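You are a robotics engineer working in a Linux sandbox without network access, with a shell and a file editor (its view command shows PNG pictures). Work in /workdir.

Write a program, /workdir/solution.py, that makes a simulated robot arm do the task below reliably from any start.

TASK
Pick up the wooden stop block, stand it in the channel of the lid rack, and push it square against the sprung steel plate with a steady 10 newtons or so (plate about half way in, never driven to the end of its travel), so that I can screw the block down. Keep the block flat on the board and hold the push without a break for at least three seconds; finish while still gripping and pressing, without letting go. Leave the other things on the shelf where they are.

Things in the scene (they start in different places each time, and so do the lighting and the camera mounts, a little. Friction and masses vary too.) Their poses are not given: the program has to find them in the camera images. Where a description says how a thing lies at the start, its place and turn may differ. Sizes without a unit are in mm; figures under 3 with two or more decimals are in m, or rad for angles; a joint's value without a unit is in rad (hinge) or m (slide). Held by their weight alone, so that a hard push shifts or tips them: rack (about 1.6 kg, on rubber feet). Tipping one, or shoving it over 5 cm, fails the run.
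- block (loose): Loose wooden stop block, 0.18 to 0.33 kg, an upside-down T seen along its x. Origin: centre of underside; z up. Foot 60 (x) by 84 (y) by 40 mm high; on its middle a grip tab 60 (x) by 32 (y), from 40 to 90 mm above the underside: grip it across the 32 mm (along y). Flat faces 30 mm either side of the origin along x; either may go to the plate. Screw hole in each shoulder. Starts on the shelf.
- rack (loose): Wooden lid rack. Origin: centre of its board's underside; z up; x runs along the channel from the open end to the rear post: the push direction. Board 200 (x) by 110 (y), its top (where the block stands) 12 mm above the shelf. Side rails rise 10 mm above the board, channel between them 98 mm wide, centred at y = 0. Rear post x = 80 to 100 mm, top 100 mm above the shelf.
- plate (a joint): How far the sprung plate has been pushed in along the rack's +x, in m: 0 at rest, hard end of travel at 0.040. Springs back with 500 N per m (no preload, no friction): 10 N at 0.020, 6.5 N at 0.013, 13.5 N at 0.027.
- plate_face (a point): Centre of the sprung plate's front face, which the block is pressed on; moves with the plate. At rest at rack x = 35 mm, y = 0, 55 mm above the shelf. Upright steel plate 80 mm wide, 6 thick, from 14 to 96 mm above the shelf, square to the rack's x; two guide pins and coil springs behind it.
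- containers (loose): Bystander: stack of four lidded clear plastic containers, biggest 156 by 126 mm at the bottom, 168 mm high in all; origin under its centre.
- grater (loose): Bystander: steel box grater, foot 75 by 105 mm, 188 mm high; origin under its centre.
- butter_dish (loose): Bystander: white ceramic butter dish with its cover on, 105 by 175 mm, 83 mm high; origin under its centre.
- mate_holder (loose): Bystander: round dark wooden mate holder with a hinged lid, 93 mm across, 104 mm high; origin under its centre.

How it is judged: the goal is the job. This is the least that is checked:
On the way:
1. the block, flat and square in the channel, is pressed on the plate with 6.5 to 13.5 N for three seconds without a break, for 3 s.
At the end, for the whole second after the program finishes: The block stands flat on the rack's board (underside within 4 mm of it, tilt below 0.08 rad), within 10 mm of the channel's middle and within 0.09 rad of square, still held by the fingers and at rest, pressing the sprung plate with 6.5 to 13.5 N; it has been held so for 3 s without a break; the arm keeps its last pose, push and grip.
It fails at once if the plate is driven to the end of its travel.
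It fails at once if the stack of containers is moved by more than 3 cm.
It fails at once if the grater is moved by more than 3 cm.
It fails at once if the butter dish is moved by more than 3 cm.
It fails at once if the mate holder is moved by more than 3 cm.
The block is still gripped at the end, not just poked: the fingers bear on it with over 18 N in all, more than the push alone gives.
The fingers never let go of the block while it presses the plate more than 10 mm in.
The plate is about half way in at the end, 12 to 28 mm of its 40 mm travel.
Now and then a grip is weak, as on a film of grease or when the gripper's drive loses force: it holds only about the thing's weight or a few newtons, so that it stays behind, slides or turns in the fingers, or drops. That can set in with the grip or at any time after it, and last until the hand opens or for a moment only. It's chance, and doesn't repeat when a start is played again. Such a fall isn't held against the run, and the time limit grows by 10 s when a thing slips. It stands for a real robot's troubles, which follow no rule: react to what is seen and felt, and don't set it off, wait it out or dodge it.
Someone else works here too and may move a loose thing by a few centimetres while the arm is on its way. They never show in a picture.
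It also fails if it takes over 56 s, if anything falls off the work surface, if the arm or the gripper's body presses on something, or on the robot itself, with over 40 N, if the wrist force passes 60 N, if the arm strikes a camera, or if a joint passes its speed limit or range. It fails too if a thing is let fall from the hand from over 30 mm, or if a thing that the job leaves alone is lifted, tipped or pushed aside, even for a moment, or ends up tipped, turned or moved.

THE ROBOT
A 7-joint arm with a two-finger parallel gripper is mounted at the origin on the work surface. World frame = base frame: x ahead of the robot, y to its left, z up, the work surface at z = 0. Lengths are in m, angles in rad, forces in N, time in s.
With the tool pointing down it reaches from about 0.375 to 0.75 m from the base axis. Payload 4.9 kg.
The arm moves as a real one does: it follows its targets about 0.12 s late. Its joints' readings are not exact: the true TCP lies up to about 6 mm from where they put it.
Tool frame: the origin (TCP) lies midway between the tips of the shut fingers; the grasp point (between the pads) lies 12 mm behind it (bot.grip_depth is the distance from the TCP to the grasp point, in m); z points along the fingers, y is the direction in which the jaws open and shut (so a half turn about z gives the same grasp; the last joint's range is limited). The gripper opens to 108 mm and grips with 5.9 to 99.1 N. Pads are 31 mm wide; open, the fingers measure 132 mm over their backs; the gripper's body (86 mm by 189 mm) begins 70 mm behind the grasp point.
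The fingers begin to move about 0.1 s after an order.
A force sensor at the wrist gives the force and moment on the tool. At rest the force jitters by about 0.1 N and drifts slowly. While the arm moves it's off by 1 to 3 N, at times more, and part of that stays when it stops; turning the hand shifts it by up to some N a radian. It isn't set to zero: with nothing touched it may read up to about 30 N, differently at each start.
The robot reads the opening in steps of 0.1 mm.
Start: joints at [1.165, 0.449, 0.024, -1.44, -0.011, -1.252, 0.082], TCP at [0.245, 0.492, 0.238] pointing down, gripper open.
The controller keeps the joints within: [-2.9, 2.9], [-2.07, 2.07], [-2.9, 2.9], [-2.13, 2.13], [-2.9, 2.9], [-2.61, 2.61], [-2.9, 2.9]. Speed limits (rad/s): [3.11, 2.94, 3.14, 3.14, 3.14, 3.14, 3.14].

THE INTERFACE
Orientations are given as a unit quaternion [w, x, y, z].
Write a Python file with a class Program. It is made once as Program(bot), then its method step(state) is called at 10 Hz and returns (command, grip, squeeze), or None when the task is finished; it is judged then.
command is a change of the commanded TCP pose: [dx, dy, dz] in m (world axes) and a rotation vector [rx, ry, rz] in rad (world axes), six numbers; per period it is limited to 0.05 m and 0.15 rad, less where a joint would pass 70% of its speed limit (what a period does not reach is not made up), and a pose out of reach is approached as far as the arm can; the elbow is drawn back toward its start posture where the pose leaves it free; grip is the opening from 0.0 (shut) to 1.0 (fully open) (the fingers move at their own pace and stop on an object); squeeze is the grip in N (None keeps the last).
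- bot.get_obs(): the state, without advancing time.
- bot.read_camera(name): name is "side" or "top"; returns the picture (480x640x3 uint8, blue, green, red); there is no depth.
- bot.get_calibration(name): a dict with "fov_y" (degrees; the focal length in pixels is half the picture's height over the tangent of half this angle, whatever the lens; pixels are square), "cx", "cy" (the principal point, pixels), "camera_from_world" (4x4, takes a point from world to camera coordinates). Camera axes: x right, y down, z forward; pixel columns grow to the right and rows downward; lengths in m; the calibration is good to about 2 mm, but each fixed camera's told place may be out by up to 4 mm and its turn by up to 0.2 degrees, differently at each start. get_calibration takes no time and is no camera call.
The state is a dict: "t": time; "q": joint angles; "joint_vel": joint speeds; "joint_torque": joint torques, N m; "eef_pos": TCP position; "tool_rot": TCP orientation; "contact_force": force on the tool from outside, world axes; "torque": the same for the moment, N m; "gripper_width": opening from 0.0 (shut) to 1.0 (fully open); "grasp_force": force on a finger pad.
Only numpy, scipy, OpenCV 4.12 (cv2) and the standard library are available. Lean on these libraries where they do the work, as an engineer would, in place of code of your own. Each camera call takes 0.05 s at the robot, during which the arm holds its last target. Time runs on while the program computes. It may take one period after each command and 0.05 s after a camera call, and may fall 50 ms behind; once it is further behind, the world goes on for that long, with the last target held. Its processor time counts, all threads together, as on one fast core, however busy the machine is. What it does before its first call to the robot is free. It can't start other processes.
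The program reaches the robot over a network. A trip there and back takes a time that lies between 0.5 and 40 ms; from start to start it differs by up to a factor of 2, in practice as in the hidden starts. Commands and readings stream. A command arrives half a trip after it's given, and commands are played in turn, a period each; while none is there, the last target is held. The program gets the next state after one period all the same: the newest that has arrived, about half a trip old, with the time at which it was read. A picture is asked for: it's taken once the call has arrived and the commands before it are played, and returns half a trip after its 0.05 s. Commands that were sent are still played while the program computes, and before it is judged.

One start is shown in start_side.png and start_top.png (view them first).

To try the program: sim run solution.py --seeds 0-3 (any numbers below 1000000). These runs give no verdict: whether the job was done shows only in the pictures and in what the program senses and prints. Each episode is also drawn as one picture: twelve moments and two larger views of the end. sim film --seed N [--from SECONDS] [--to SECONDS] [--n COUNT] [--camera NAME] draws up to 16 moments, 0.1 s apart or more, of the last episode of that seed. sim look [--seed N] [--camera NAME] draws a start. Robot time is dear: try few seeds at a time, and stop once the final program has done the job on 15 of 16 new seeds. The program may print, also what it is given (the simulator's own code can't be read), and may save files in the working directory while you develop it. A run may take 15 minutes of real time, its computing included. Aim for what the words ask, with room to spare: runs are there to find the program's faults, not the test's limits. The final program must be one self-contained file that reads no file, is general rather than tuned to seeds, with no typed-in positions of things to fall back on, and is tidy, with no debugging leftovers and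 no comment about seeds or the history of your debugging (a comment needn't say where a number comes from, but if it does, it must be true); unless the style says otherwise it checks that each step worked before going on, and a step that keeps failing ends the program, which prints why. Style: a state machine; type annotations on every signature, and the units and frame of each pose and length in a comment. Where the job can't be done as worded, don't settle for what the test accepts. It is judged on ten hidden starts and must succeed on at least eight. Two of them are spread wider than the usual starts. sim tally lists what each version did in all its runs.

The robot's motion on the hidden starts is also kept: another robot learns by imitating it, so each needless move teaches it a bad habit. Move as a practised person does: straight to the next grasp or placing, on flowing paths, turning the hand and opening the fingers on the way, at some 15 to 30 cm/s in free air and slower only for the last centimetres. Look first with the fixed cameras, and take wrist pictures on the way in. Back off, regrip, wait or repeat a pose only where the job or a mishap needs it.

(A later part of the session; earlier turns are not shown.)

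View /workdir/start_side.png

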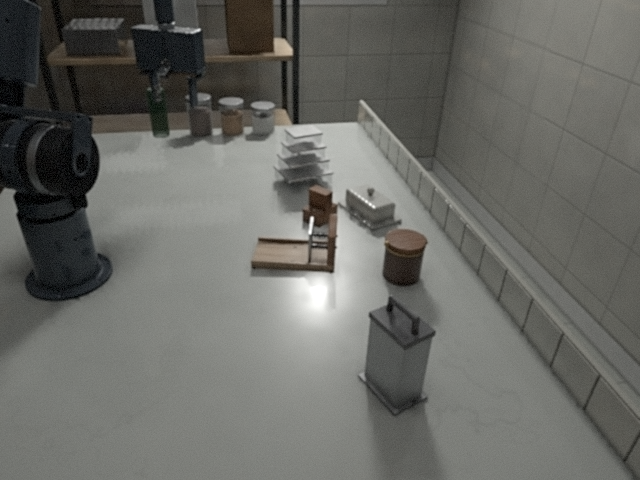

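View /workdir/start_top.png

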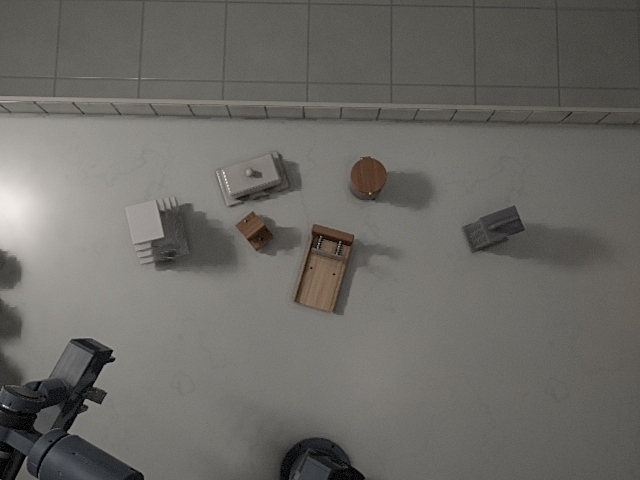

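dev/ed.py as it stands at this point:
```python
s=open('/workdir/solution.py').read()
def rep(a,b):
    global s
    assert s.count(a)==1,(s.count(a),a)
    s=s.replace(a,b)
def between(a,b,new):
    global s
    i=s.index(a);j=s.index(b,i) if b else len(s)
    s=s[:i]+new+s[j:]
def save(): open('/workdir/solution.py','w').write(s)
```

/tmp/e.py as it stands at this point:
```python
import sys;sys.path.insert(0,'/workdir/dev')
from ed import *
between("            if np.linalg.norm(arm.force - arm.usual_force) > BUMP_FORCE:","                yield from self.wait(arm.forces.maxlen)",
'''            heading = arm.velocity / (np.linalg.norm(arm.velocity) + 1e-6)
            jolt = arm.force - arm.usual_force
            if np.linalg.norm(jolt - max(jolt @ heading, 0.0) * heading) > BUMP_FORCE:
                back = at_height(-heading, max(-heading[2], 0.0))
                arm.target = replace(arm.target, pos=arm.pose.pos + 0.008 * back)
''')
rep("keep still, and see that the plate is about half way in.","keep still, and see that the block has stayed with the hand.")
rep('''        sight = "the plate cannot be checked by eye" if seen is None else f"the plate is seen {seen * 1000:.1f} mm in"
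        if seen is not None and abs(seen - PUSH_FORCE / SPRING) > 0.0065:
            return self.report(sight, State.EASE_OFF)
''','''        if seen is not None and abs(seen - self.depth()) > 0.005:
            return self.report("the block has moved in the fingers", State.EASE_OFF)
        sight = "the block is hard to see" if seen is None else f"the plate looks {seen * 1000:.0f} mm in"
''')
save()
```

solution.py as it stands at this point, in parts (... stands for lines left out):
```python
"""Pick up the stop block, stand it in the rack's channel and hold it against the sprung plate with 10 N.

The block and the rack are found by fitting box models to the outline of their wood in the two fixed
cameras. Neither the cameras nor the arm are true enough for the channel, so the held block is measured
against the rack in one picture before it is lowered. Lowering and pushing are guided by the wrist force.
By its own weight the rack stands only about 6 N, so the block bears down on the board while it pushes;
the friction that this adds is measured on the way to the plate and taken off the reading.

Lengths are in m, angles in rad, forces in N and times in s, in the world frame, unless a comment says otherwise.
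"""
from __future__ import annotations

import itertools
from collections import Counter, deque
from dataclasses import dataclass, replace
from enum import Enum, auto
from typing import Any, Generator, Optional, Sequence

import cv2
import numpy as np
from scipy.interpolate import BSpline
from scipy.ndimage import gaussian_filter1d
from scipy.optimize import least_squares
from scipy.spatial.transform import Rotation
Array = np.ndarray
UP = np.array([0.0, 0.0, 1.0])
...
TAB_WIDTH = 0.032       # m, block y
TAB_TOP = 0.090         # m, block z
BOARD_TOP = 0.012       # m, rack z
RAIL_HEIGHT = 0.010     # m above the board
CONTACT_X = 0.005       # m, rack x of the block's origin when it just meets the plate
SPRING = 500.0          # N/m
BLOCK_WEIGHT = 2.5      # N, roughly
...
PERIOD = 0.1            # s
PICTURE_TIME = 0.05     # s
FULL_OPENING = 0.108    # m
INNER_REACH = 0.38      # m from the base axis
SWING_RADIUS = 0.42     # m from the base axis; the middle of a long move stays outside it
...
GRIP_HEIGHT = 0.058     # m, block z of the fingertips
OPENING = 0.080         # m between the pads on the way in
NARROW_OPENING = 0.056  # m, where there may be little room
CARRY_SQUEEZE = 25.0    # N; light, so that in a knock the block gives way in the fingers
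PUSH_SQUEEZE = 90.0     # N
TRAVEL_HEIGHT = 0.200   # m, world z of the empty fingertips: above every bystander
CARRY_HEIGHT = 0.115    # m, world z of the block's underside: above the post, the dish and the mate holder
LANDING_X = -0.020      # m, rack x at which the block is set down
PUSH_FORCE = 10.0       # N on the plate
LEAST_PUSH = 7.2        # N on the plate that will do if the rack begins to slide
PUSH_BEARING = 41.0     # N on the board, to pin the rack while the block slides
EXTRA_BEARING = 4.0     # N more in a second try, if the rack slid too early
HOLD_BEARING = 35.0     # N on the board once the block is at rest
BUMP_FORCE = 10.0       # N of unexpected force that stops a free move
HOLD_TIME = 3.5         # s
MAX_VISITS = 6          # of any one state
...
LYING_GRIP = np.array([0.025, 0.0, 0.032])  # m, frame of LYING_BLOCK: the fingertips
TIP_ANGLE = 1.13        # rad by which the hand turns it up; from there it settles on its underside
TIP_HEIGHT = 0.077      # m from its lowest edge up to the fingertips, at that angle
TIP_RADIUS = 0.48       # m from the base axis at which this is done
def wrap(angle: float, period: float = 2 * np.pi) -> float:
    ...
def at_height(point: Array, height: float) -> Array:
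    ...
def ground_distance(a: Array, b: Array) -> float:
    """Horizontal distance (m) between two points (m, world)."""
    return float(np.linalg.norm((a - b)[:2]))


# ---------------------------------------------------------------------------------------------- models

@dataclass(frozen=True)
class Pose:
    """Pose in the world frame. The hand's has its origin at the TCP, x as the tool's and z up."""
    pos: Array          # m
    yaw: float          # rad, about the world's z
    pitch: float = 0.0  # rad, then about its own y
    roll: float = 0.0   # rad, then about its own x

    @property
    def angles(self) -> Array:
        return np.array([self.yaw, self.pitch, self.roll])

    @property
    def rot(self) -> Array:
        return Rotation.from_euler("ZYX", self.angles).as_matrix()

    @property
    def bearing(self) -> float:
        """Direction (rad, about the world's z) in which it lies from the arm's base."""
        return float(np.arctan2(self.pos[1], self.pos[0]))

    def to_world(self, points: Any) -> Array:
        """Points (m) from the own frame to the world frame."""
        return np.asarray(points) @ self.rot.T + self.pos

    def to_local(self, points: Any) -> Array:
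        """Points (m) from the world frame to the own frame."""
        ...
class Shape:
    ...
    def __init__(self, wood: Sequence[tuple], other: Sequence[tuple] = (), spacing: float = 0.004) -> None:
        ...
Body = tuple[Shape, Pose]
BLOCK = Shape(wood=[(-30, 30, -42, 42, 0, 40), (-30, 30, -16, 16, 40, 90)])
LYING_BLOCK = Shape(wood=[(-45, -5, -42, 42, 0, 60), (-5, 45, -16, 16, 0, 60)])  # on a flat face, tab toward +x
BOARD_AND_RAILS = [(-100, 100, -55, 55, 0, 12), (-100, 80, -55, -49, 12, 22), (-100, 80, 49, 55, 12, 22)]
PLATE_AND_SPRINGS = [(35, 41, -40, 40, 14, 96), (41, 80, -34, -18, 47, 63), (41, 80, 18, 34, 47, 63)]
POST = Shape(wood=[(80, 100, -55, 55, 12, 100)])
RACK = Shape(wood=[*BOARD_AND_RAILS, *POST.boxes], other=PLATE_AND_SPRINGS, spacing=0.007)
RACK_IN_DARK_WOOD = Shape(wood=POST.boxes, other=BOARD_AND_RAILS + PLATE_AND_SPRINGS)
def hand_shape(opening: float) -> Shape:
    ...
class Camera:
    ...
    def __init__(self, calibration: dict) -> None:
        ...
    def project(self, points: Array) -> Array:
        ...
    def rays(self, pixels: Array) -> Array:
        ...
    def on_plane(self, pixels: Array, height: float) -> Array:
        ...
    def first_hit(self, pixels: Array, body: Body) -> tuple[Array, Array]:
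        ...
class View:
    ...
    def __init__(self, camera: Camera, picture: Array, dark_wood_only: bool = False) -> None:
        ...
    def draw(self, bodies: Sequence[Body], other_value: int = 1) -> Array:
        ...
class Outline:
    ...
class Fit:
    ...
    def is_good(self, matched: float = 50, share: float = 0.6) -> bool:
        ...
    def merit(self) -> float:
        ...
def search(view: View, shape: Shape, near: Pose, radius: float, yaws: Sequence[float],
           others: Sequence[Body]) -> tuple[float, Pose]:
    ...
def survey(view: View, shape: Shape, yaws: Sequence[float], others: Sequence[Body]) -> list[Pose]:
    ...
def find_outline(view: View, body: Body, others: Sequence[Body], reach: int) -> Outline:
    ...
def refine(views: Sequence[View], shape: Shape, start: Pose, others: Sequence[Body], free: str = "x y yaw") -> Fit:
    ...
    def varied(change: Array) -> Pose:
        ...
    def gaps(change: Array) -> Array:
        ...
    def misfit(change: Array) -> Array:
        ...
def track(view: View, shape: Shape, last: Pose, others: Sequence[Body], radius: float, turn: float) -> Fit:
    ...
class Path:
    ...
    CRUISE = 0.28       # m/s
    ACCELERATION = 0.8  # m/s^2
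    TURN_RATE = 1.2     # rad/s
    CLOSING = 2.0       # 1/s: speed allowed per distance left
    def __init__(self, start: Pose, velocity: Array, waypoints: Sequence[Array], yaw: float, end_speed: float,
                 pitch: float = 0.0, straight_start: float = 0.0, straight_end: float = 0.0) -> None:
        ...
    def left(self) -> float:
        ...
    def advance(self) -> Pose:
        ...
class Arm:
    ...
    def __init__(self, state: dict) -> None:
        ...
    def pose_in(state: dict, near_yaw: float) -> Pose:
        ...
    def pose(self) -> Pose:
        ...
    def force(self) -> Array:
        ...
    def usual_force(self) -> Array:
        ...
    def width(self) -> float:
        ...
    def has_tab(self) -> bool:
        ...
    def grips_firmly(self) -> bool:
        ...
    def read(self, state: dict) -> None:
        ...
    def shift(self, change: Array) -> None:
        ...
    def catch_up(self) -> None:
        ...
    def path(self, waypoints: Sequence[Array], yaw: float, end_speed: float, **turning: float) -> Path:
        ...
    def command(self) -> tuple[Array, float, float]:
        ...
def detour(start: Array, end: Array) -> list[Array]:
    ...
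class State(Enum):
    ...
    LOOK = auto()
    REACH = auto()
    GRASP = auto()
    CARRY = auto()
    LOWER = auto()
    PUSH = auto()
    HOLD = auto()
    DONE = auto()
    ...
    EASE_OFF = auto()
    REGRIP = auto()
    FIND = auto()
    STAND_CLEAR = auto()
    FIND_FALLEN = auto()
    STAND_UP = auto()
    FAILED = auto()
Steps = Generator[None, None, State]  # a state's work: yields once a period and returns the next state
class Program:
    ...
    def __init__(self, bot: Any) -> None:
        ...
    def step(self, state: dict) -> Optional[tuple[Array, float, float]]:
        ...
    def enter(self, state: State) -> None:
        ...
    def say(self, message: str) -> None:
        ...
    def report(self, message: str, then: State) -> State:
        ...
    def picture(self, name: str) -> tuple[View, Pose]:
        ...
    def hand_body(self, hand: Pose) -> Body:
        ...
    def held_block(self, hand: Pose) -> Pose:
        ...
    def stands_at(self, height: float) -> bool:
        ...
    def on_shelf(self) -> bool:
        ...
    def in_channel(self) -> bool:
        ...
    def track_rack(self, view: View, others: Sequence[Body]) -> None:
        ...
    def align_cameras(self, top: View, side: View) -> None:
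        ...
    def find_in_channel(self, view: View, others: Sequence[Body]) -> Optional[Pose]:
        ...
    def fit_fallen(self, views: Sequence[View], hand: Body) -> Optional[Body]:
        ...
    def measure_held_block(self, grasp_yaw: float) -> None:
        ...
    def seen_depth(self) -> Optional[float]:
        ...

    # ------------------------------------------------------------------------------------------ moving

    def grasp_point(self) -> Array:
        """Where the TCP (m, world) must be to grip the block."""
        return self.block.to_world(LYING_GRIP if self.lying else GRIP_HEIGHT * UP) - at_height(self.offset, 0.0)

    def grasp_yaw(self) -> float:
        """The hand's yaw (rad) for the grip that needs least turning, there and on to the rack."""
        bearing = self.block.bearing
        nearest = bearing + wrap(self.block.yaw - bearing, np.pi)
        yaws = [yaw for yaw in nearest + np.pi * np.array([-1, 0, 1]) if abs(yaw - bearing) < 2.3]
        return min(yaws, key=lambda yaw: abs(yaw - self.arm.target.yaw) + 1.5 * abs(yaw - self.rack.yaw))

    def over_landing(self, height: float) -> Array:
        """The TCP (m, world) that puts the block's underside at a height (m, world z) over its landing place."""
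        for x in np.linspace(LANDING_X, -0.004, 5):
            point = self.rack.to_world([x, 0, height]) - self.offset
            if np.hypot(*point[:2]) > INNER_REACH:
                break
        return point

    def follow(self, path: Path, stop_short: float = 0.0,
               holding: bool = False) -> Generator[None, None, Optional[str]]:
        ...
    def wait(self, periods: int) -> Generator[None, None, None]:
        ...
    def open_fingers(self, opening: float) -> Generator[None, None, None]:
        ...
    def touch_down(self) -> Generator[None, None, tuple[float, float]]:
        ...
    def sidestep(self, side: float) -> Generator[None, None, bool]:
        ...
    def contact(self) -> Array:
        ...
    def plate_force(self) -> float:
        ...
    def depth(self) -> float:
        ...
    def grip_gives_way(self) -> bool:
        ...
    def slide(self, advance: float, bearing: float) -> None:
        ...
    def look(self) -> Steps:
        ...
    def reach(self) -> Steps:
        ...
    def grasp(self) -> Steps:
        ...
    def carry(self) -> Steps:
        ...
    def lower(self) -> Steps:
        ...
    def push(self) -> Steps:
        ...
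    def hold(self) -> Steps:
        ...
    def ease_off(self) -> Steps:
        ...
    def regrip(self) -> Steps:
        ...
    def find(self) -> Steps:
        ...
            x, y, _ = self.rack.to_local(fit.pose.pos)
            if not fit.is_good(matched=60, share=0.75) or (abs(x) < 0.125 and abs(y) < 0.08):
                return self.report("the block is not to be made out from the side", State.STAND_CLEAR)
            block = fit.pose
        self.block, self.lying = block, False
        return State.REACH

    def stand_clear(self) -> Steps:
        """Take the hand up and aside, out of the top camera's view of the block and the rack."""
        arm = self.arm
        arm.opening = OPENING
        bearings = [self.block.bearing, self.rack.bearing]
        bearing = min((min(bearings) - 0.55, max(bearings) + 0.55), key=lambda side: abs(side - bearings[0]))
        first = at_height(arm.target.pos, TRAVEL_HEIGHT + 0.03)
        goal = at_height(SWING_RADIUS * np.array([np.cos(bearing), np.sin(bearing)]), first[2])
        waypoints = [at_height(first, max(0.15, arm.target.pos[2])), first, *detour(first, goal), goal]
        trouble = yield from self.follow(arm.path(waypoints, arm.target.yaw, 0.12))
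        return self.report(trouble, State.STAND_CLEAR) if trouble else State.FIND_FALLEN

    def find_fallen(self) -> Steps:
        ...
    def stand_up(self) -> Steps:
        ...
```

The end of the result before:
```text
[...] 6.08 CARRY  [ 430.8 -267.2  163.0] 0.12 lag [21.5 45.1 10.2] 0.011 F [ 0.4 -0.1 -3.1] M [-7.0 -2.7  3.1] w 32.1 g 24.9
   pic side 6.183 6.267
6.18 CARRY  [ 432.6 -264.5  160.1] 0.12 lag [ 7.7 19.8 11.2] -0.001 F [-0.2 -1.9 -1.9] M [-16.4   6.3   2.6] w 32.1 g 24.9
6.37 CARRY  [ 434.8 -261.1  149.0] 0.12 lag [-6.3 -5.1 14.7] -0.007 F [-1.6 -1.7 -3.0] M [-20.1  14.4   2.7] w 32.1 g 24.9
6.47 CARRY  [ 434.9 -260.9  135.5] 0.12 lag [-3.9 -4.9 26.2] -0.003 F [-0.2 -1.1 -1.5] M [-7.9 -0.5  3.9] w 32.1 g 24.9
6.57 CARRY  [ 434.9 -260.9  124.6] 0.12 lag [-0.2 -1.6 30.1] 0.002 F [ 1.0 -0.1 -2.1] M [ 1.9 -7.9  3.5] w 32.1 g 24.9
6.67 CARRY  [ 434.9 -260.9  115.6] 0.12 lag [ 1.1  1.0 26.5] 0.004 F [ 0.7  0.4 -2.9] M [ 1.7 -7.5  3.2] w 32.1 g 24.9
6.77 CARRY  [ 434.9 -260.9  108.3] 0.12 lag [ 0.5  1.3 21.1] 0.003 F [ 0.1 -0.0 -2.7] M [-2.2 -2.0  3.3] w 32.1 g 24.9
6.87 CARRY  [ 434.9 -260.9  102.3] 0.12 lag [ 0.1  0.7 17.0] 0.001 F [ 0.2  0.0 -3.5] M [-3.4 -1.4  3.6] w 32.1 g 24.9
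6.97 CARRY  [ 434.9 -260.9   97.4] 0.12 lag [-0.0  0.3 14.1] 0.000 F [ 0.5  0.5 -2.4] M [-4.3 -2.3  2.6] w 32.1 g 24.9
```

```bash
cd /workdir && cat > /tmp/e.py <<'EOF'
import sys,re;sys.path.insert(0,'/workdir/dev')
import ed
from ed import *
def inside(a,b,f):
    i=ed.s.index(a);j=ed.s.index(b,i) if b else len(ed.s)
    ed.s=ed.s[:i]+f(ed.s[i:j])+ed.s[j:]
az=lambda t:re.sub(r'\bbearing(s?)\b',r'azimuth\1',t)
inside("    def bearing(self)","    def to_world",az)
inside("    def grasp_yaw(","    def over_landing",az)
inside("    def stand_clear(",None,az)
between('"""Pick up the stop block','from __future__','''"""Pick up the stop block, stand it in the rack's channel and hold it against the sprung plate with 10 N.

The block and the rack are found by fitting box models to the outline of their wood in the two fixed
cameras. Neither the cameras nor the arm are true enough for the channel, so the held block is measured
against the rack in one picture before it is lowered. Lowering and pushing are guided by the wrist force.
By its own weight the rack stands only about 6 N, so the block bears down on the board while it pushes;
the friction that this adds is measured on the way to the plate and taken off the reading. If the rack
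begins to slide all the same, the push stops there, a little short of 10 N.

Lengths are in m, angles in rad, forces in N and times in s, in the world frame, unless a comment says otherwise.
"""
''')
save()
EOF
python3 /tmp/e.py; awk 'length>120{print FILENAME": "FNR}' solution.py; python3 -m pyflakes solution.py 2>&1 | head; sed -n '25,70p;490,1120p' solution.py
```

```text
from scipy.spatial.transform import Rotation

Array = np.ndarray
UP = np.array([0.0, 0.0, 1.0])

# The things
TAB_WIDTH = 0.032       # m, block y
TAB_TOP = 0.090         # m, block z
BOARD_TOP = 0.012       # m, rack z
RAIL_HEIGHT = 0.010     # m above the board
CONTACT_X = 0.005       # m, rack x of the block's origin when it just meets the plate
SPRING = 500.0          # N/m
BLOCK_WEIGHT = 2.5      # N, roughly

# The robot
PERIOD = 0.1            # s
PICTURE_TIME = 0.05     # s
FULL_OPENING = 0.108    # m
INNER_REACH = 0.38      # m from the base axis
SWING_RADIUS = 0.42     # m from the base axis; the middle of a long move stays outside it

# The job
GRIP_HEIGHT = 0.058     # m, block z of the fingertips
OPENING = 0.080         # m between the pads on the way in
NARROW_OPENING = 0.056  # m, where there may be little room
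CARRY_SQUEEZE = 25.0    # N; light, so that in a knock the block gives way in the fingers
PUSH_SQUEEZE = 90.0     # N
TRAVEL_HEIGHT = 0.200   # m, world z of the empty fingertips: above every bystander
CARRY_HEIGHT = 0.115    # m, world z of the block's underside: above the post, the dish and the mate holder
LANDING_X = -0.020      # m, rack x at which the block is set down
PUSH_FORCE = 10.0       # N on the plate
LEAST_PUSH = 7.2        # N on the plate that will do if the rack begins to slide
PUSH_BEARING = 41.0     # N on the board, to pin the rack while the block slides
EXTRA_BEARING = 4.0     # N more in a second try, if the rack slid too early
HOLD_BEARING = 35.0     # N on the board once the block is at rest
BUMP_FORCE = 10.0       # N of unexpected force that stops a free move
HOLD_TIME = 3.5         # s
MAX_VISITS = 6          # of any one state

# A block that has fallen on one of its flat faces
LYING_GRIP = np.array([0.025, 0.0, 0.032])  # m, frame of LYING_BLOCK: the fingertips
TIP_ANGLE = 1.13        # rad by which the hand turns it up; from there it settles on its underside
TIP_HEIGHT = 0.077      # m from its lowest edge up to the fingertips, at that angle
TIP_RADIUS = 0.48       # m from the base axis at which this is done




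# ---------------------------------------------------------------------------------------------- the job

class State(Enum):
    """Each state's work is the Program method of the same name."""
    LOOK = auto()
    REACH = auto()
    GRASP = auto()
    CARRY = auto()
    LOWER = auto()
    PUSH = auto()
    HOLD = auto()
    DONE = auto()
    # These only follow a mishap.
    EASE_OFF = auto()
    REGRIP = auto()
    FIND = auto()
    STAND_CLEAR = auto()
    FIND_FALLEN = auto()
    STAND_UP = auto()
    FAILED = auto()


Steps = Generator[None, None, State]  # a state's work: yields once a period and returns the next state


class Program:
    """The state machine. Poses of things are as the cameras see them; poses of the hand, as the joints tell them."""

    def __init__(self, bot: Any) -> None:
        cv2.setNumThreads(1)
        self.bot = bot
        self.arm = Arm(bot.get_obs())
        self.cameras = {name: Camera(bot.get_calibration(name)) for name in ("top", "side")}
        self.rack: Optional[Pose] = None
        self.block: Optional[Pose] = None   # where it was last known to be
        self.lying = False                  # whether that is a pose of LYING_BLOCK
        self.offset = -GRIP_HEIGHT * UP     # m, world: from the TCP to the origin of the gripped block
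        self.sag = 0.0                      # m by which the block is seen to have slid down since it was gripped
        self.askew = False                  # whether it may hang low or crooked, and so needs a new grip
        self.free_force = np.zeros(3)       # N, world: the wrist's reading with the block hanging free
        self.friction = 0.22                # of the block on the board, until it is measured
        self.force = 0.0                    # N on the plate
        self.bearing_force = PUSH_BEARING   # N on the board
        self.seat_height = 0.0              # m, world z of the TCP with the block on the board
        self.visits: Counter[State] = Counter()
        self.state = State.LOOK
        self.steps = self.look()

    def step(self, state: dict) -> Optional[tuple[Array, float, float]]:
        self.arm.read(state)
        while self.state not in (State.DONE, State.FAILED):
            try:
                next(self.steps)
                return self.arm.command()
            except StopIteration as finished:
                self.enter(finished.value)
        return None

    def enter(self, state: State) -> None:
        self.visits[state] += 1
        if self.visits[state] > MAX_VISITS:
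            state = self.report(f"giving up, as {state.name} was tried {MAX_VISITS} times", State.FAILED)
        self.state = state
        if state not in (State.DONE, State.FAILED):
            self.steps = getattr(self, state.name.lower())()

    def say(self, message: str) -> None:
        print(f"{self.arm.state['t']:.1f} s, {self.state.name}: {message}")

    def report(self, message: str, then: State) -> State:
        self.say(message)
        return then

    # ------------------------------------------------------------------------------------------ seeing

    def picture(self, name: str) -> tuple[View, Pose]:
        """A picture, and the hand's pose at the moment it was taken."""
        before = self.bot.get_obs()
        image = self.bot.read_camera(name)
        after = self.bot.get_obs()
        a, b = (Arm.pose_in(state, self.arm.target.yaw) for state in (before, after))
        share = 0.9 * max(1 - PICTURE_TIME / max(after["t"] - before["t"], 1e-6), 0.0)  # most of the trip comes first
        return View(self.cameras[name], image), Pose(a.pos + share * (b.pos - a.pos), a.yaw + share * (b.yaw - a.yaw))

    def hand_body(self, hand: Pose) -> Body:
        """The hand where the cameras would see it."""
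        return hand_shape(self.arm.width), replace(hand, pos=hand.pos + at_height(self.offset, 0.0))

    def held_block(self, hand: Pose) -> Pose:
        return Pose(hand.pos + self.offset, hand.yaw)

    def stands_at(self, height: float) -> bool:
        """Whether the block stands flat on its underside at a height (m, world z)."""
        return not self.lying and abs(self.block.pos[2] - height) < 0.001 and self.block.rot[2, 2] > 0.999

    def on_shelf(self) -> bool:
        return self.stands_at(0.0)

    def in_channel(self) -> bool:
        x, y, _ = self.rack.to_local(self.block.pos)
        return abs(x) < 0.1 and abs(y) < 0.02 and self.stands_at(BOARD_TOP)

    def track_rack(self, view: View, others: Sequence[Body]) -> None:
        fit = track(view, RACK, self.rack, others, radius=0.07, turn=0.4)
        if fit.is_good(matched=80, share=0.5):
            self.rack = fit.pose

    def align_cameras(self, top: View, side: View) -> None:
        """Shift both cameras until they agree on where the things are, at a place nearer to the top one's."""
        pairs = [(self.rack, refine([side], RACK, self.rack, [(BLOCK, self.block)])),
                 (self.block, refine([side], BLOCK, self.block, [(RACK, self.rack)]))]
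        gaps = [fit.pose.pos - pose.pos for pose, fit in pairs if fit.is_good()]
        if gaps:
            gap = np.mean(gaps, axis=0)  # m, world
            shift = 0.4 * gap
            top.camera.centre += shift
            side.camera.centre += shift - gap
            self.rack, self.block = (replace(pose, pos=pose.pos + shift) for pose in (self.rack, self.block))

    def find_in_channel(self, view: View, others: Sequence[Body]) -> Optional[Pose]:
        """If the block is seen standing between the rails: its pose once the closing fingers have squared it."""
        starts = [Pose(self.rack.to_world([x, 0, BOARD_TOP]), self.rack.yaw) for x in np.arange(0.0, -0.1, -0.015)]
        rough = max((refine([view], BLOCK, start, others, free="x") for start in starts), key=lambda fit: fit.merit)
        fit = refine([view], BLOCK, rough.pose, others)
        x, y, _ = self.rack.to_local(fit.pose.pos)
        fits_in = x < CONTACT_X + 0.008 and abs(y) < 0.010 and abs(fit.pose.yaw - self.rack.yaw) < 0.3
        squared = Pose(self.rack.to_world([min(x, CONTACT_X), 0, BOARD_TOP]), self.rack.yaw)
        return squared if fits_in and fit.is_good(matched=30, share=0.75) else None

    def fit_fallen(self, views: Sequence[View], hand: Body) -> Optional[Body]:
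        """The block's shape and pose, if it is seen about upright or on a flat face, on the shelf or the rack."""
        views = [View(view.camera, view.picture, dark_wood_only=True) for view in views]
        others = [(RACK_IN_DARK_WOOD, self.rack), hand]
        fits = [(shape, refine(views, shape, replace(start, pos=start.pos + height * UP), others,
                               free="x y z yaw pitch roll"))
                for shape, degrees in ((BLOCK, 180), (LYING_BLOCK, 360))
                for start in survey(views[0], shape, np.radians(range(0, degrees, 15)), [(POST, self.rack), hand])[:2]
                for height in (0.0, BOARD_TOP + RAIL_HEIGHT / 2)]
        shape, fit = max(fits, key=lambda pair: pair[1].merit, default=(None, None))
        if fit is None or not fit.is_good(matched=100, share=0.65) or fit.pose.rot[2, 2] < np.cos(0.6):
            return None
        flat = refine(views, shape, Pose(at_height(fit.pose.pos, 0.0), fit.pose.yaw), others)
        return shape, flat.pose if flat.merit > 0.85 * fit.merit else fit.pose

    def measure_held_block(self, grasp_yaw: float) -> None:
        """Update the rack's pose and the block's place in the hand, which has turned since grasp_yaw (rad)."""
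        view, hand = self.picture("side")
        held, body = self.held_block(hand), self.hand_body(hand)
        self.track_rack(view, [body, (BLOCK, held)])
        others = [body, (RACK, self.rack)]
        fit = refine([view], BLOCK, held, others, free="x y pitch")
        if fit.share < 0.85:
            start = search(view, BLOCK, held, 0.04, [held.yaw], others)[1]
            fit = max([fit] + [refine([view], BLOCK, replace(start, pitch=pitch), others, free="x y pitch")
                               for pitch in (-0.2, 0.0, 0.2)], key=lambda other: other.merit)
        if not fit.is_good(matched=35, share=0.5):
            self.askew = True
            self.say("the held block is not to be made out; lowering it by feel")
            return

        # A block that has slid down looks the same as one nearer to the camera. The change is taken as a slide
        # when it is more than the arm's error and the turning of an off-centre grip can account for.
        change = fit.pose.to_world([0, 0, 0.035]) - held.to_world([0, 0, 0.035])  # m, world, of the block's middle
        swing = (held.rot[:, 0] - Pose(held.pos, grasp_yaw).rot[:, 0])[:2]
        spread = 0.002 ** 2 * np.eye(2) + 0.004 ** 2 * np.outer(swing, swing)  # m^2
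        sight = held.pos - view.camera.centre
        sight /= sight[2]
        slide = float(change[:2] @ sight[:2] / (sight[:2] @ sight[:2]))  # m
        unlikely = slide > 0.002 and change[:2] @ np.linalg.solve(spread, change[:2]) > 2.8 ** 2
        self.askew |= abs(fit.pose.pitch) > 0.08
        self.sag = 0.0
        if unlikely or self.askew:
            change -= slide * sight
            self.sag = slide + 0.03 * abs(fit.pose.pitch)
            self.say(f"the block has slid {slide * 1000:.0f} mm and turned {fit.pose.pitch:.2f} rad in the fingers")
        self.offset += at_height(change, 0.0)

    def seen_depth(self) -> Optional[float]:
        """How far (m) the held block is seen to press the plate in, if it can be made out."""
        view, hand = self.picture("side")
        held, body = self.held_block(hand), self.hand_body(hand)
        self.track_rack(view, [body, (BLOCK, held)])
        views, others = [View(view.camera, view.picture, dark_wood_only=True)], [body, (RACK_IN_DARK_WOOD, self.rack)]
        starts = [replace(held, pos=held.to_world([x, 0, 0])) for x in (0.0, -0.008, -0.016)]
        fit = max((refine(views, BLOCK, start, others, free="x") for start in starts), key=lambda fit: fit.merit)
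        return float(self.rack.to_local(fit.pose.pos)[0]) - CONTACT_X if fit.is_good(matched=30, share=0.45) else None

    # ------------------------------------------------------------------------------------------ moving

    def grasp_point(self) -> Array:
        """Where the TCP (m, world) must be to grip the block."""
        return self.block.to_world(LYING_GRIP if self.lying else GRIP_HEIGHT * UP) - at_height(self.offset, 0.0)

    def grasp_yaw(self) -> float:
        """The hand's yaw (rad) for the grip that needs least turning, there and on to the rack."""
        azimuth = self.block.azimuth
        nearest = azimuth + wrap(self.block.yaw - azimuth, np.pi)
        yaws = [yaw for yaw in nearest + np.pi * np.array([-1, 0, 1]) if abs(yaw - azimuth) < 2.3]
        return min(yaws, key=lambda yaw: abs(yaw - self.arm.target.yaw) + 1.5 * abs(yaw - self.rack.yaw))

    def over_landing(self, height: float) -> Array:
        """The TCP (m, world) that puts the block's underside at a height (m, world z) over its landing place."""
        for x in np.linspace(LANDING_X, -0.004, 5):
            point = self.rack.to_world([x, 0, height]) - self.offset
            if np.hypot(*point[:2]) > INNER_REACH:
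                break
        return point

    def follow(self, path: Path, stop_short: float = 0.0,
               holding: bool = False) -> Generator[None, None, Optional[str]]:
        """Follow a path until stop_short (m) is left of it; on trouble, stop and return what it was."""
        arm = self.arm
        was_firm = arm.grips_firmly
        while path.left > stop_short:
            arm.target = path.advance()
            yield
            heading = arm.velocity / (np.linalg.norm(arm.velocity) + 1e-6)
            jolt = arm.force - arm.usual_force
            if np.linalg.norm(jolt - max(jolt @ heading, 0.0) * heading) > BUMP_FORCE:
                back = at_height(-heading, max(-heading[2], 0.0))
                arm.target = replace(arm.target, pos=arm.pose.pos + 0.008 * back)
                yield from self.wait(arm.forces.maxlen)
                return "bumped into something"
            if holding and (not arm.has_tab or (was_firm and not arm.grips_firmly)):
                arm.shift(max(arm.pose.pos[2] + 0.005 - arm.target.pos[2], 0.0) * UP)  # keep off a fallen block
                yield from self.wait(2)
                return "the grip gave way"
        return None

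    def wait(self, periods: int) -> Generator[None, None, None]:
        for _ in range(periods):
            yield

    def open_fingers(self, opening: float) -> Generator[None, None, None]:
        """Open to a width (m) between the pads."""
        self.arm.opening, self.arm.squeeze = opening, CARRY_SQUEEZE
        for _ in range(10):
            yield
            if self.arm.width > opening - 0.008:
                break

    def touch_down(self) -> Generator[None, None, tuple[float, float]]:
< truncated lines 291-382 >
...al, (start[2] + goal[2]) / 2), goal], yaw, 0.04)
        else:
            height = TRAVEL_HEIGHT if ground_distance(start, goal) > 0.12 else max(clear + 0.045, start[2] - 0.02)
            first, over = at_height(start, max(start[2], height)), at_height(goal, height)
            path = arm.path([first, *detour(first, over), over, at_height(goal, clear), goal], yaw, 0.04,
                            straight_start=max(clear - start[2], 0.0), straight_end=0.08)
            trouble = yield from self.follow(path, stop_short=0.09)
            if trouble:
                return self.report(trouble, State.STAND_CLEAR)
            if self.on_shelf():
                view, hand = self.picture("side")
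                self.track_rack(view, [self.hand_body(hand), (BLOCK, self.block)])
                fit = track(view, BLOCK, self.block, [self.hand_body(hand), (RACK, self.rack)], radius=0.07, turn=0.6)
                if fit.is_good(matched=40):
                    self.block = fit.pose
            goal, yaw = self.grasp_point(), yaw + wrap(self.block.yaw - yaw, np.pi)
            corner = at_height(goal, max(arm.target.pos[2] - 0.02, clear + 0.005))
            path = arm.path([corner, at_height(goal, clear - 0.01), goal], yaw, 0.04, straight_end=clear - goal[2])
        trouble = yield from self.follow(path, stop_short=0.012)
        if not trouble:
            arm.opening = 0.0
            trouble = yield from self.follow(path)
        return self.report(trouble, State.STAND_CLEAR) if trouble else State.GRASP

    def grasp(self) -> Steps:
        """Close on the tab, and see where the block then sits in the hand."""
        arm = self.arm
        arm.opening = 0.0
        for _ in range(10):
            if arm.state["grasp_force"] < 0.1:
                self.free_force = arm.usual_force - BLOCK_WEIGHT * UP
            yield
            if arm.grips_firmly or arm.width < TAB_WIDTH - 0.005:
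                break
        if not arm.grips_firmly:
            return self.report(f"no firm grip on the tab ({arm.width * 1000:.0f} mm, "
                               f"{arm.state['grasp_force']:.0f} N)",
                               State.REGRIP if arm.has_tab and self.in_channel() else State.FIND)
        arm.catch_up()
        if self.lying:
            return State.STAND_UP
        hand = arm.pose
        self.offset[2] = self.block.pos[2] - hand.pos[2]
        self.sag, self.askew = 0.0, not (self.on_shelf() or self.in_channel())
        if self.in_channel():
            square = abs(hand.yaw - self.rack.yaw) < 0.04
            return State.PUSH if square else State.CARRY
        if self.on_shelf():
            view, hand = self.picture("side")
            held = self.held_block(hand)
            fit = track(view, BLOCK, held, [self.hand_body(hand), (RACK, self.rack)], radius=0.03, turn=0.0)
            if fit.is_good(matched=35):
                self.block = fit.pose
                if abs(held.to_local(fit.pose.pos)[0]) > 0.012:
                    return self.report("the tab is gripped too near its end", State.FIND)
                self.offset = fit.pose.pos - hand.pos
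        return State.CARRY

    def carry(self) -> Steps:
        """Take the block in an arch to just above the rails, measuring it against the rack on the way."""
        arm = self.arm
        grasp_yaw = arm.target.yaw
        rails = BOARD_TOP + RAIL_HEIGHT + 0.003  # m, world z of the underside where the slow part begins
        over = self.over_landing(CARRY_HEIGHT + (TAB_TOP - GRIP_HEIGHT if self.askew else 0.0))
        first = at_height(arm.target.pos, over[2])
        lead = (over - first) * min(0.12 / (ground_distance(first, over) + 1e-6), 0.5)
        middle = [first + lead, *detour(first + lead, over - lead), over - lead]
        path = arm.path([first, *middle, over, self.over_landing(0.08), self.over_landing(rails)], self.rack.yaw,
                        0.02, straight_start=0.03, straight_end=0.12)
        trouble = yield from self.follow(path, stop_short=0.095, holding=True)
        if not trouble:
            self.measure_held_block(grasp_yaw)
            corner = at_height(self.over_landing(0.0), arm.target.pos[2] - 0.005)
            end = rails + max(self.sag, 0.0) + (0.008 if self.askew else 0.0)
            path = arm.path([corner, self.over_landing(0.075), self.over_landing(end)], self.rack.yaw, 0.02,
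                            straight_end=0.06)
            trouble = yield from self.follow(path, holding=True)
        if trouble:
            self.block, self.askew = self.held_block(arm.pose), True
            return self.report(trouble, State.CARRY if arm.has_tab else State.FIND)
        return State.LOWER

    def lower(self) -> Steps:
        """Feel the block down past the rails onto the board."""
        arm = self.arm
        gap, side = yield from self.touch_down()
        for _ in range(2):
            if gap < self.sag + RAIL_HEIGHT - (0.005 if self.sag or self.askew else 0.002):
                break
            self.say("the block may stand on a rail; moving it over")
            between_rails = yield from self.sidestep(-side)
            earlier, (gap, _) = gap, (yield from self.touch_down())
            if between_rails or gap < earlier - RAIL_HEIGHT / 2:
                break
        held = self.held_block(arm.pose)
        self.block = replace(held, pos=at_height(held.pos, BOARD_TOP))
        if not arm.has_tab:
            return self.report("the block slipped out of the fingers", State.FIND)
        if abs(gap) > 0.0018 or self.askew or not arm.grips_firmly:
            arm.target = replace(arm.target, pos=at_height(arm.target.pos, arm.pose.pos[2]))
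            return self.report(f"the block needs a new grip (it landed {gap * 1000:.0f} mm early)",
                               State.FIND if self.askew else State.REGRIP)
        return State.PUSH

    def push(self) -> Steps:
        """Bear down on the board and slide the block along it until the plate pushes back with the force wanted."""
        arm = self.arm
        arm.squeeze = PUSH_SQUEEZE
        self.seat_height, start, most_bearing = arm.pose.pos[2], self.depth(), 0.0
        free_slide = np.zeros(3)    # N, rack frame: sum of the forces while sliding toward the plate
        lags: list[float] = []      # m by which the plate, judged by its force, lags behind the hand
        advances = [0.0, 0.0]       # m in each period
        while len(advances) == 2 or advances[-1] > 0:
            depth, bearing = self.depth(), self.contact()[2]
            most_bearing = max(most_bearing, bearing)
            if self.grip_gives_way() or bearing < 0.6 * most_bearing - 3:
                return self.report("the block gives way in the fingers", State.EASE_OFF)
            if start + 0.003 < depth < -0.006 and bearing > 10:
                free_slide += self.contact()
                self.friction = -free_slide[0] / free_slide[2]
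            felt = self.plate_force()
            lag = depth - felt / SPRING
            if felt > 2 and len(lags) > 2 and lag > np.median(lags) + 0.003:
                self.say(f"the rack begins to slide at {self.force:.1f} N; pushing no further")
                self.slide(-advances[-1], self.bearing_force)
                yield from self.wait(3)
                break
            if lag > 0.010 or (felt > 5 and lag < -0.012) or len(advances) > 80:
                return self.report("the plate is not felt where it should be", State.EASE_OFF)
            lags = [*lags, lag] if felt > 2 and depth > -0.008 else []
            self.force = SPRING * (depth - np.mean(lags[-4:])) if lags else max(felt, 0.0)
            missing = (PUSH_FORCE - self.force) / SPRING - advances[-1] - 0.5 * advances[-2]  # m
            fastest = advances[-1] + 0.001 if bearing > min(4 * self.force, 0.85 * self.bearing_force) else 0.001
            advances.append(float(np.clip(0.5 * missing, 0.0005, min(fastest, 0.003))) if missing > 0.0003 else 0.0)
            self.slide(advances[-1], self.bearing_force)
            yield
        if self.force < LEAST_PUSH:
            self.bearing_force = PUSH_BEARING + EXTRA_BEARING
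            return self.report(f"{self.force:.1f} N is too little", State.EASE_OFF)
        return State.HOLD

    def hold(self) -> Steps:
        """Take the sliding friction off the rack, keep still, and see that the block has stayed with the hand."""
        arm = self.arm
        began, depth = arm.state["t"], self.depth()
        arm.shift(self.rack.rot @ [-0.001, 0.0, 0.0005])
        while arm.state["t"] - began < HOLD_TIME:
            yield
            along, _, bearing = self.contact()
            if self.grip_gives_way() or -along < self.force / 2 or bearing < 20 or abs(self.depth() - depth) > 0.003:
                return self.report("the push was broken", State.EASE_OFF)
            excess = -along - self.force - 2  # N by which the hand pushes harder than it need
            if abs(excess) > 2 or abs(bearing - HOLD_BEARING) > 3:
                self.slide(-4e-5 * excess, HOLD_BEARING)
        seen = self.seen_depth()
        if seen is not None and abs(seen - self.depth()) > 0.005:
            return self.report("the block has moved in the fingers", State.EASE_OFF)
        sight = "the block is hard to see" if seen is None else f"the plate looks {seen * 1000:.0f} mm in"
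        return self.report(f"held {self.force:.1f} N on the plate for {HOLD_TIME} s; {sight}", State.DONE)

    def ease_off(self) -> Steps:
        """Let the plate come back and take the load off the board, so that the fingers can open."""
        arm = self.arm
        back = max(self.depth() + 0.004, 0.004) * self.rack.rot[:, 0]
        path = arm.path([arm.pose.pos - back + 0.001 * UP], arm.target.yaw, 0.04)
        while path.left > 0:
            arm.target = path.advance()
            yield
        yield from self.wait(3)
        for _ in range(10):
            if -self.contact()[0] < 4:
                self.block = self.held_block(arm.pose)
                return State.FIND
            self.slide(-0.002, 0.0)
            yield
        return self.report("the plate does not come back", State.FAILED)

    def regrip(self) -> Steps:
        """With the block standing in the channel, open the fingers and take its tab afresh."""
        arm = self.arm
        yield from self.open_fingers(NARROW_OPENING)
        trouble = yield from self.follow(arm.path([self.grasp_point()], self.rack.yaw, 0.04))
        return self.report(trouble, State.FIND) if trouble else State.GRASP

    def find(self) -> Steps:
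        """Open the fingers and look from the side for the block, near where it was last."""
        arm = self.arm
        yield from self.open_fingers(OPENING)
        x, y, _ = self.rack.to_local(self.block.pos)
        near_rack = abs(x) < 0.15 and abs(y) < 0.11
        if near_rack and arm.target.pos[2] < 0.16:
            yield from self.follow(arm.path([at_height(arm.target.pos, 0.165)], arm.target.yaw, 0.08))
        view, hand = self.picture("side")
        self.track_rack(view, [self.hand_body(hand)])
        others = [self.hand_body(hand), (RACK, self.rack)]
        block = self.find_in_channel(view, others) if near_rack else None
        if block is None:
            last = Pose(at_height(self.block.pos, 0.0), self.block.yaw)
            fit = track(view, BLOCK, last, others, radius=0.12, turn=np.pi / 2)
            x, y, _ = self.rack.to_local(fit.pose.pos)
            if not fit.is_good(matched=60, share=0.75) or (abs(x) < 0.125 and abs(y) < 0.08):
                return self.report("the block is not to be made out from the side", State.STAND_CLEAR)
            block = fit.pose
        self.block, self.lying = block, False
        return State.REACH

    def stand_clear(self) -> Steps:
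        """Take the hand up and aside, out of the top camera's view of the block and the rack."""
        arm = self.arm
        arm.opening = OPENING
        azimuths = [self.block.azimuth, self.rack.azimuth]
        azimuth = min((min(azimuths) - 0.55, max(azimuths) + 0.55), key=lambda side: abs(side - azimuths[0]))
        first = at_height(arm.target.pos, TRAVEL_HEIGHT + 0.03)
        goal = at_height(SWING_RADIUS * np.array([np.cos(azimuth), np.sin(azimuth)]), first[2])
        waypoints = [at_height(first, max(0.15, arm.target.pos[2])), first, *detour(first, goal), goal]
        trouble = yield from self.follow(arm.path(waypoints, arm.target.yaw, 0.12))
        return self.report(trouble, State.STAND_CLEAR) if trouble else State.FIND_FALLEN

    def find_fallen(self) -> Steps:
        """Look with both cameras for the block, wherever and however it has landed."""
        (top, _), (side, hand) = self.picture("top"), self.picture("side")
        self.track_rack(top, [self.hand_body(hand)])
        found = self.fit_fallen([top, side], self.hand_body(hand))
        if found is None:
            yield
            return self.report("the block is not to be seen in a pose in which it can be gripped", State.FIND_FALLEN)
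        shape, self.block = found
        self.lying = shape is LYING_BLOCK
        self.offset = -GRIP_HEIGHT * UP
        return State.REACH

    def stand_up(self) -> Steps:
        """Take a lying block to a place beside the rack and tip it onto its underside, the wrist leaning away."""
        arm = self.arm
        arm.squeeze = PUSH_SQUEEZE
        side = -np.copysign(1.0, self.rack.azimuth)
        azimuth = self.rack.azimuth + side * 0.5
        place = TIP_RADIUS * np.array([np.cos(azimuth), np.sin(azimuth), 0.0])
        flip = 0.0 if np.cos(arm.target.yaw - self.block.yaw) > 0 else np.pi  # rad from the hand's x to the tab
        yaw, pitch = azimuth + wrap(flip - side * 1.3), -TIP_ANGLE * np.cos(flip)
        first, over = (at_height(point, CARRY_HEIGHT + 0.045) for point in (arm.target.pos, place))
        trouble = yield from self.follow(arm.path([first, *detour(first, over), over], yaw, 0.08, straight_start=0.07),
                                         holding=True)
        if not trouble:
            low = at_height(place, TIP_HEIGHT + 0.012)
            trouble = yield from self.follow(arm.path([low], yaw, 0.02, pitch=pitch), holding=True)
        self.block = Pose(at_height(arm.target.pos, 0.0), arm.target.yaw + flip)
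        if trouble:
            return self.report(trouble, State.STAND_UP if arm.has_tab else State.STAND_CLEAR)
        yield from self.wait(2)
        while arm.force[2] - arm.usual_force[2] < 2.5 and arm.target.pos[2] > TIP_HEIGHT - 0.012:
            arm.shift(-0.0014 * UP)
            yield
        yield from self.open_fingers(NARROW_OPENING)
        self.block, self.lying = replace(self.block, pos=self.block.to_world([-0.03, 0, 0])), False
        trouble = yield from self.follow(arm.path([at_height(self.block.pos, 0.13)], yaw, 0.08))
        yield from self.wait(3)
        arm.catch_up()
        return self.report(trouble, State.STAND_CLEAR) if trouble else State.FIND
```

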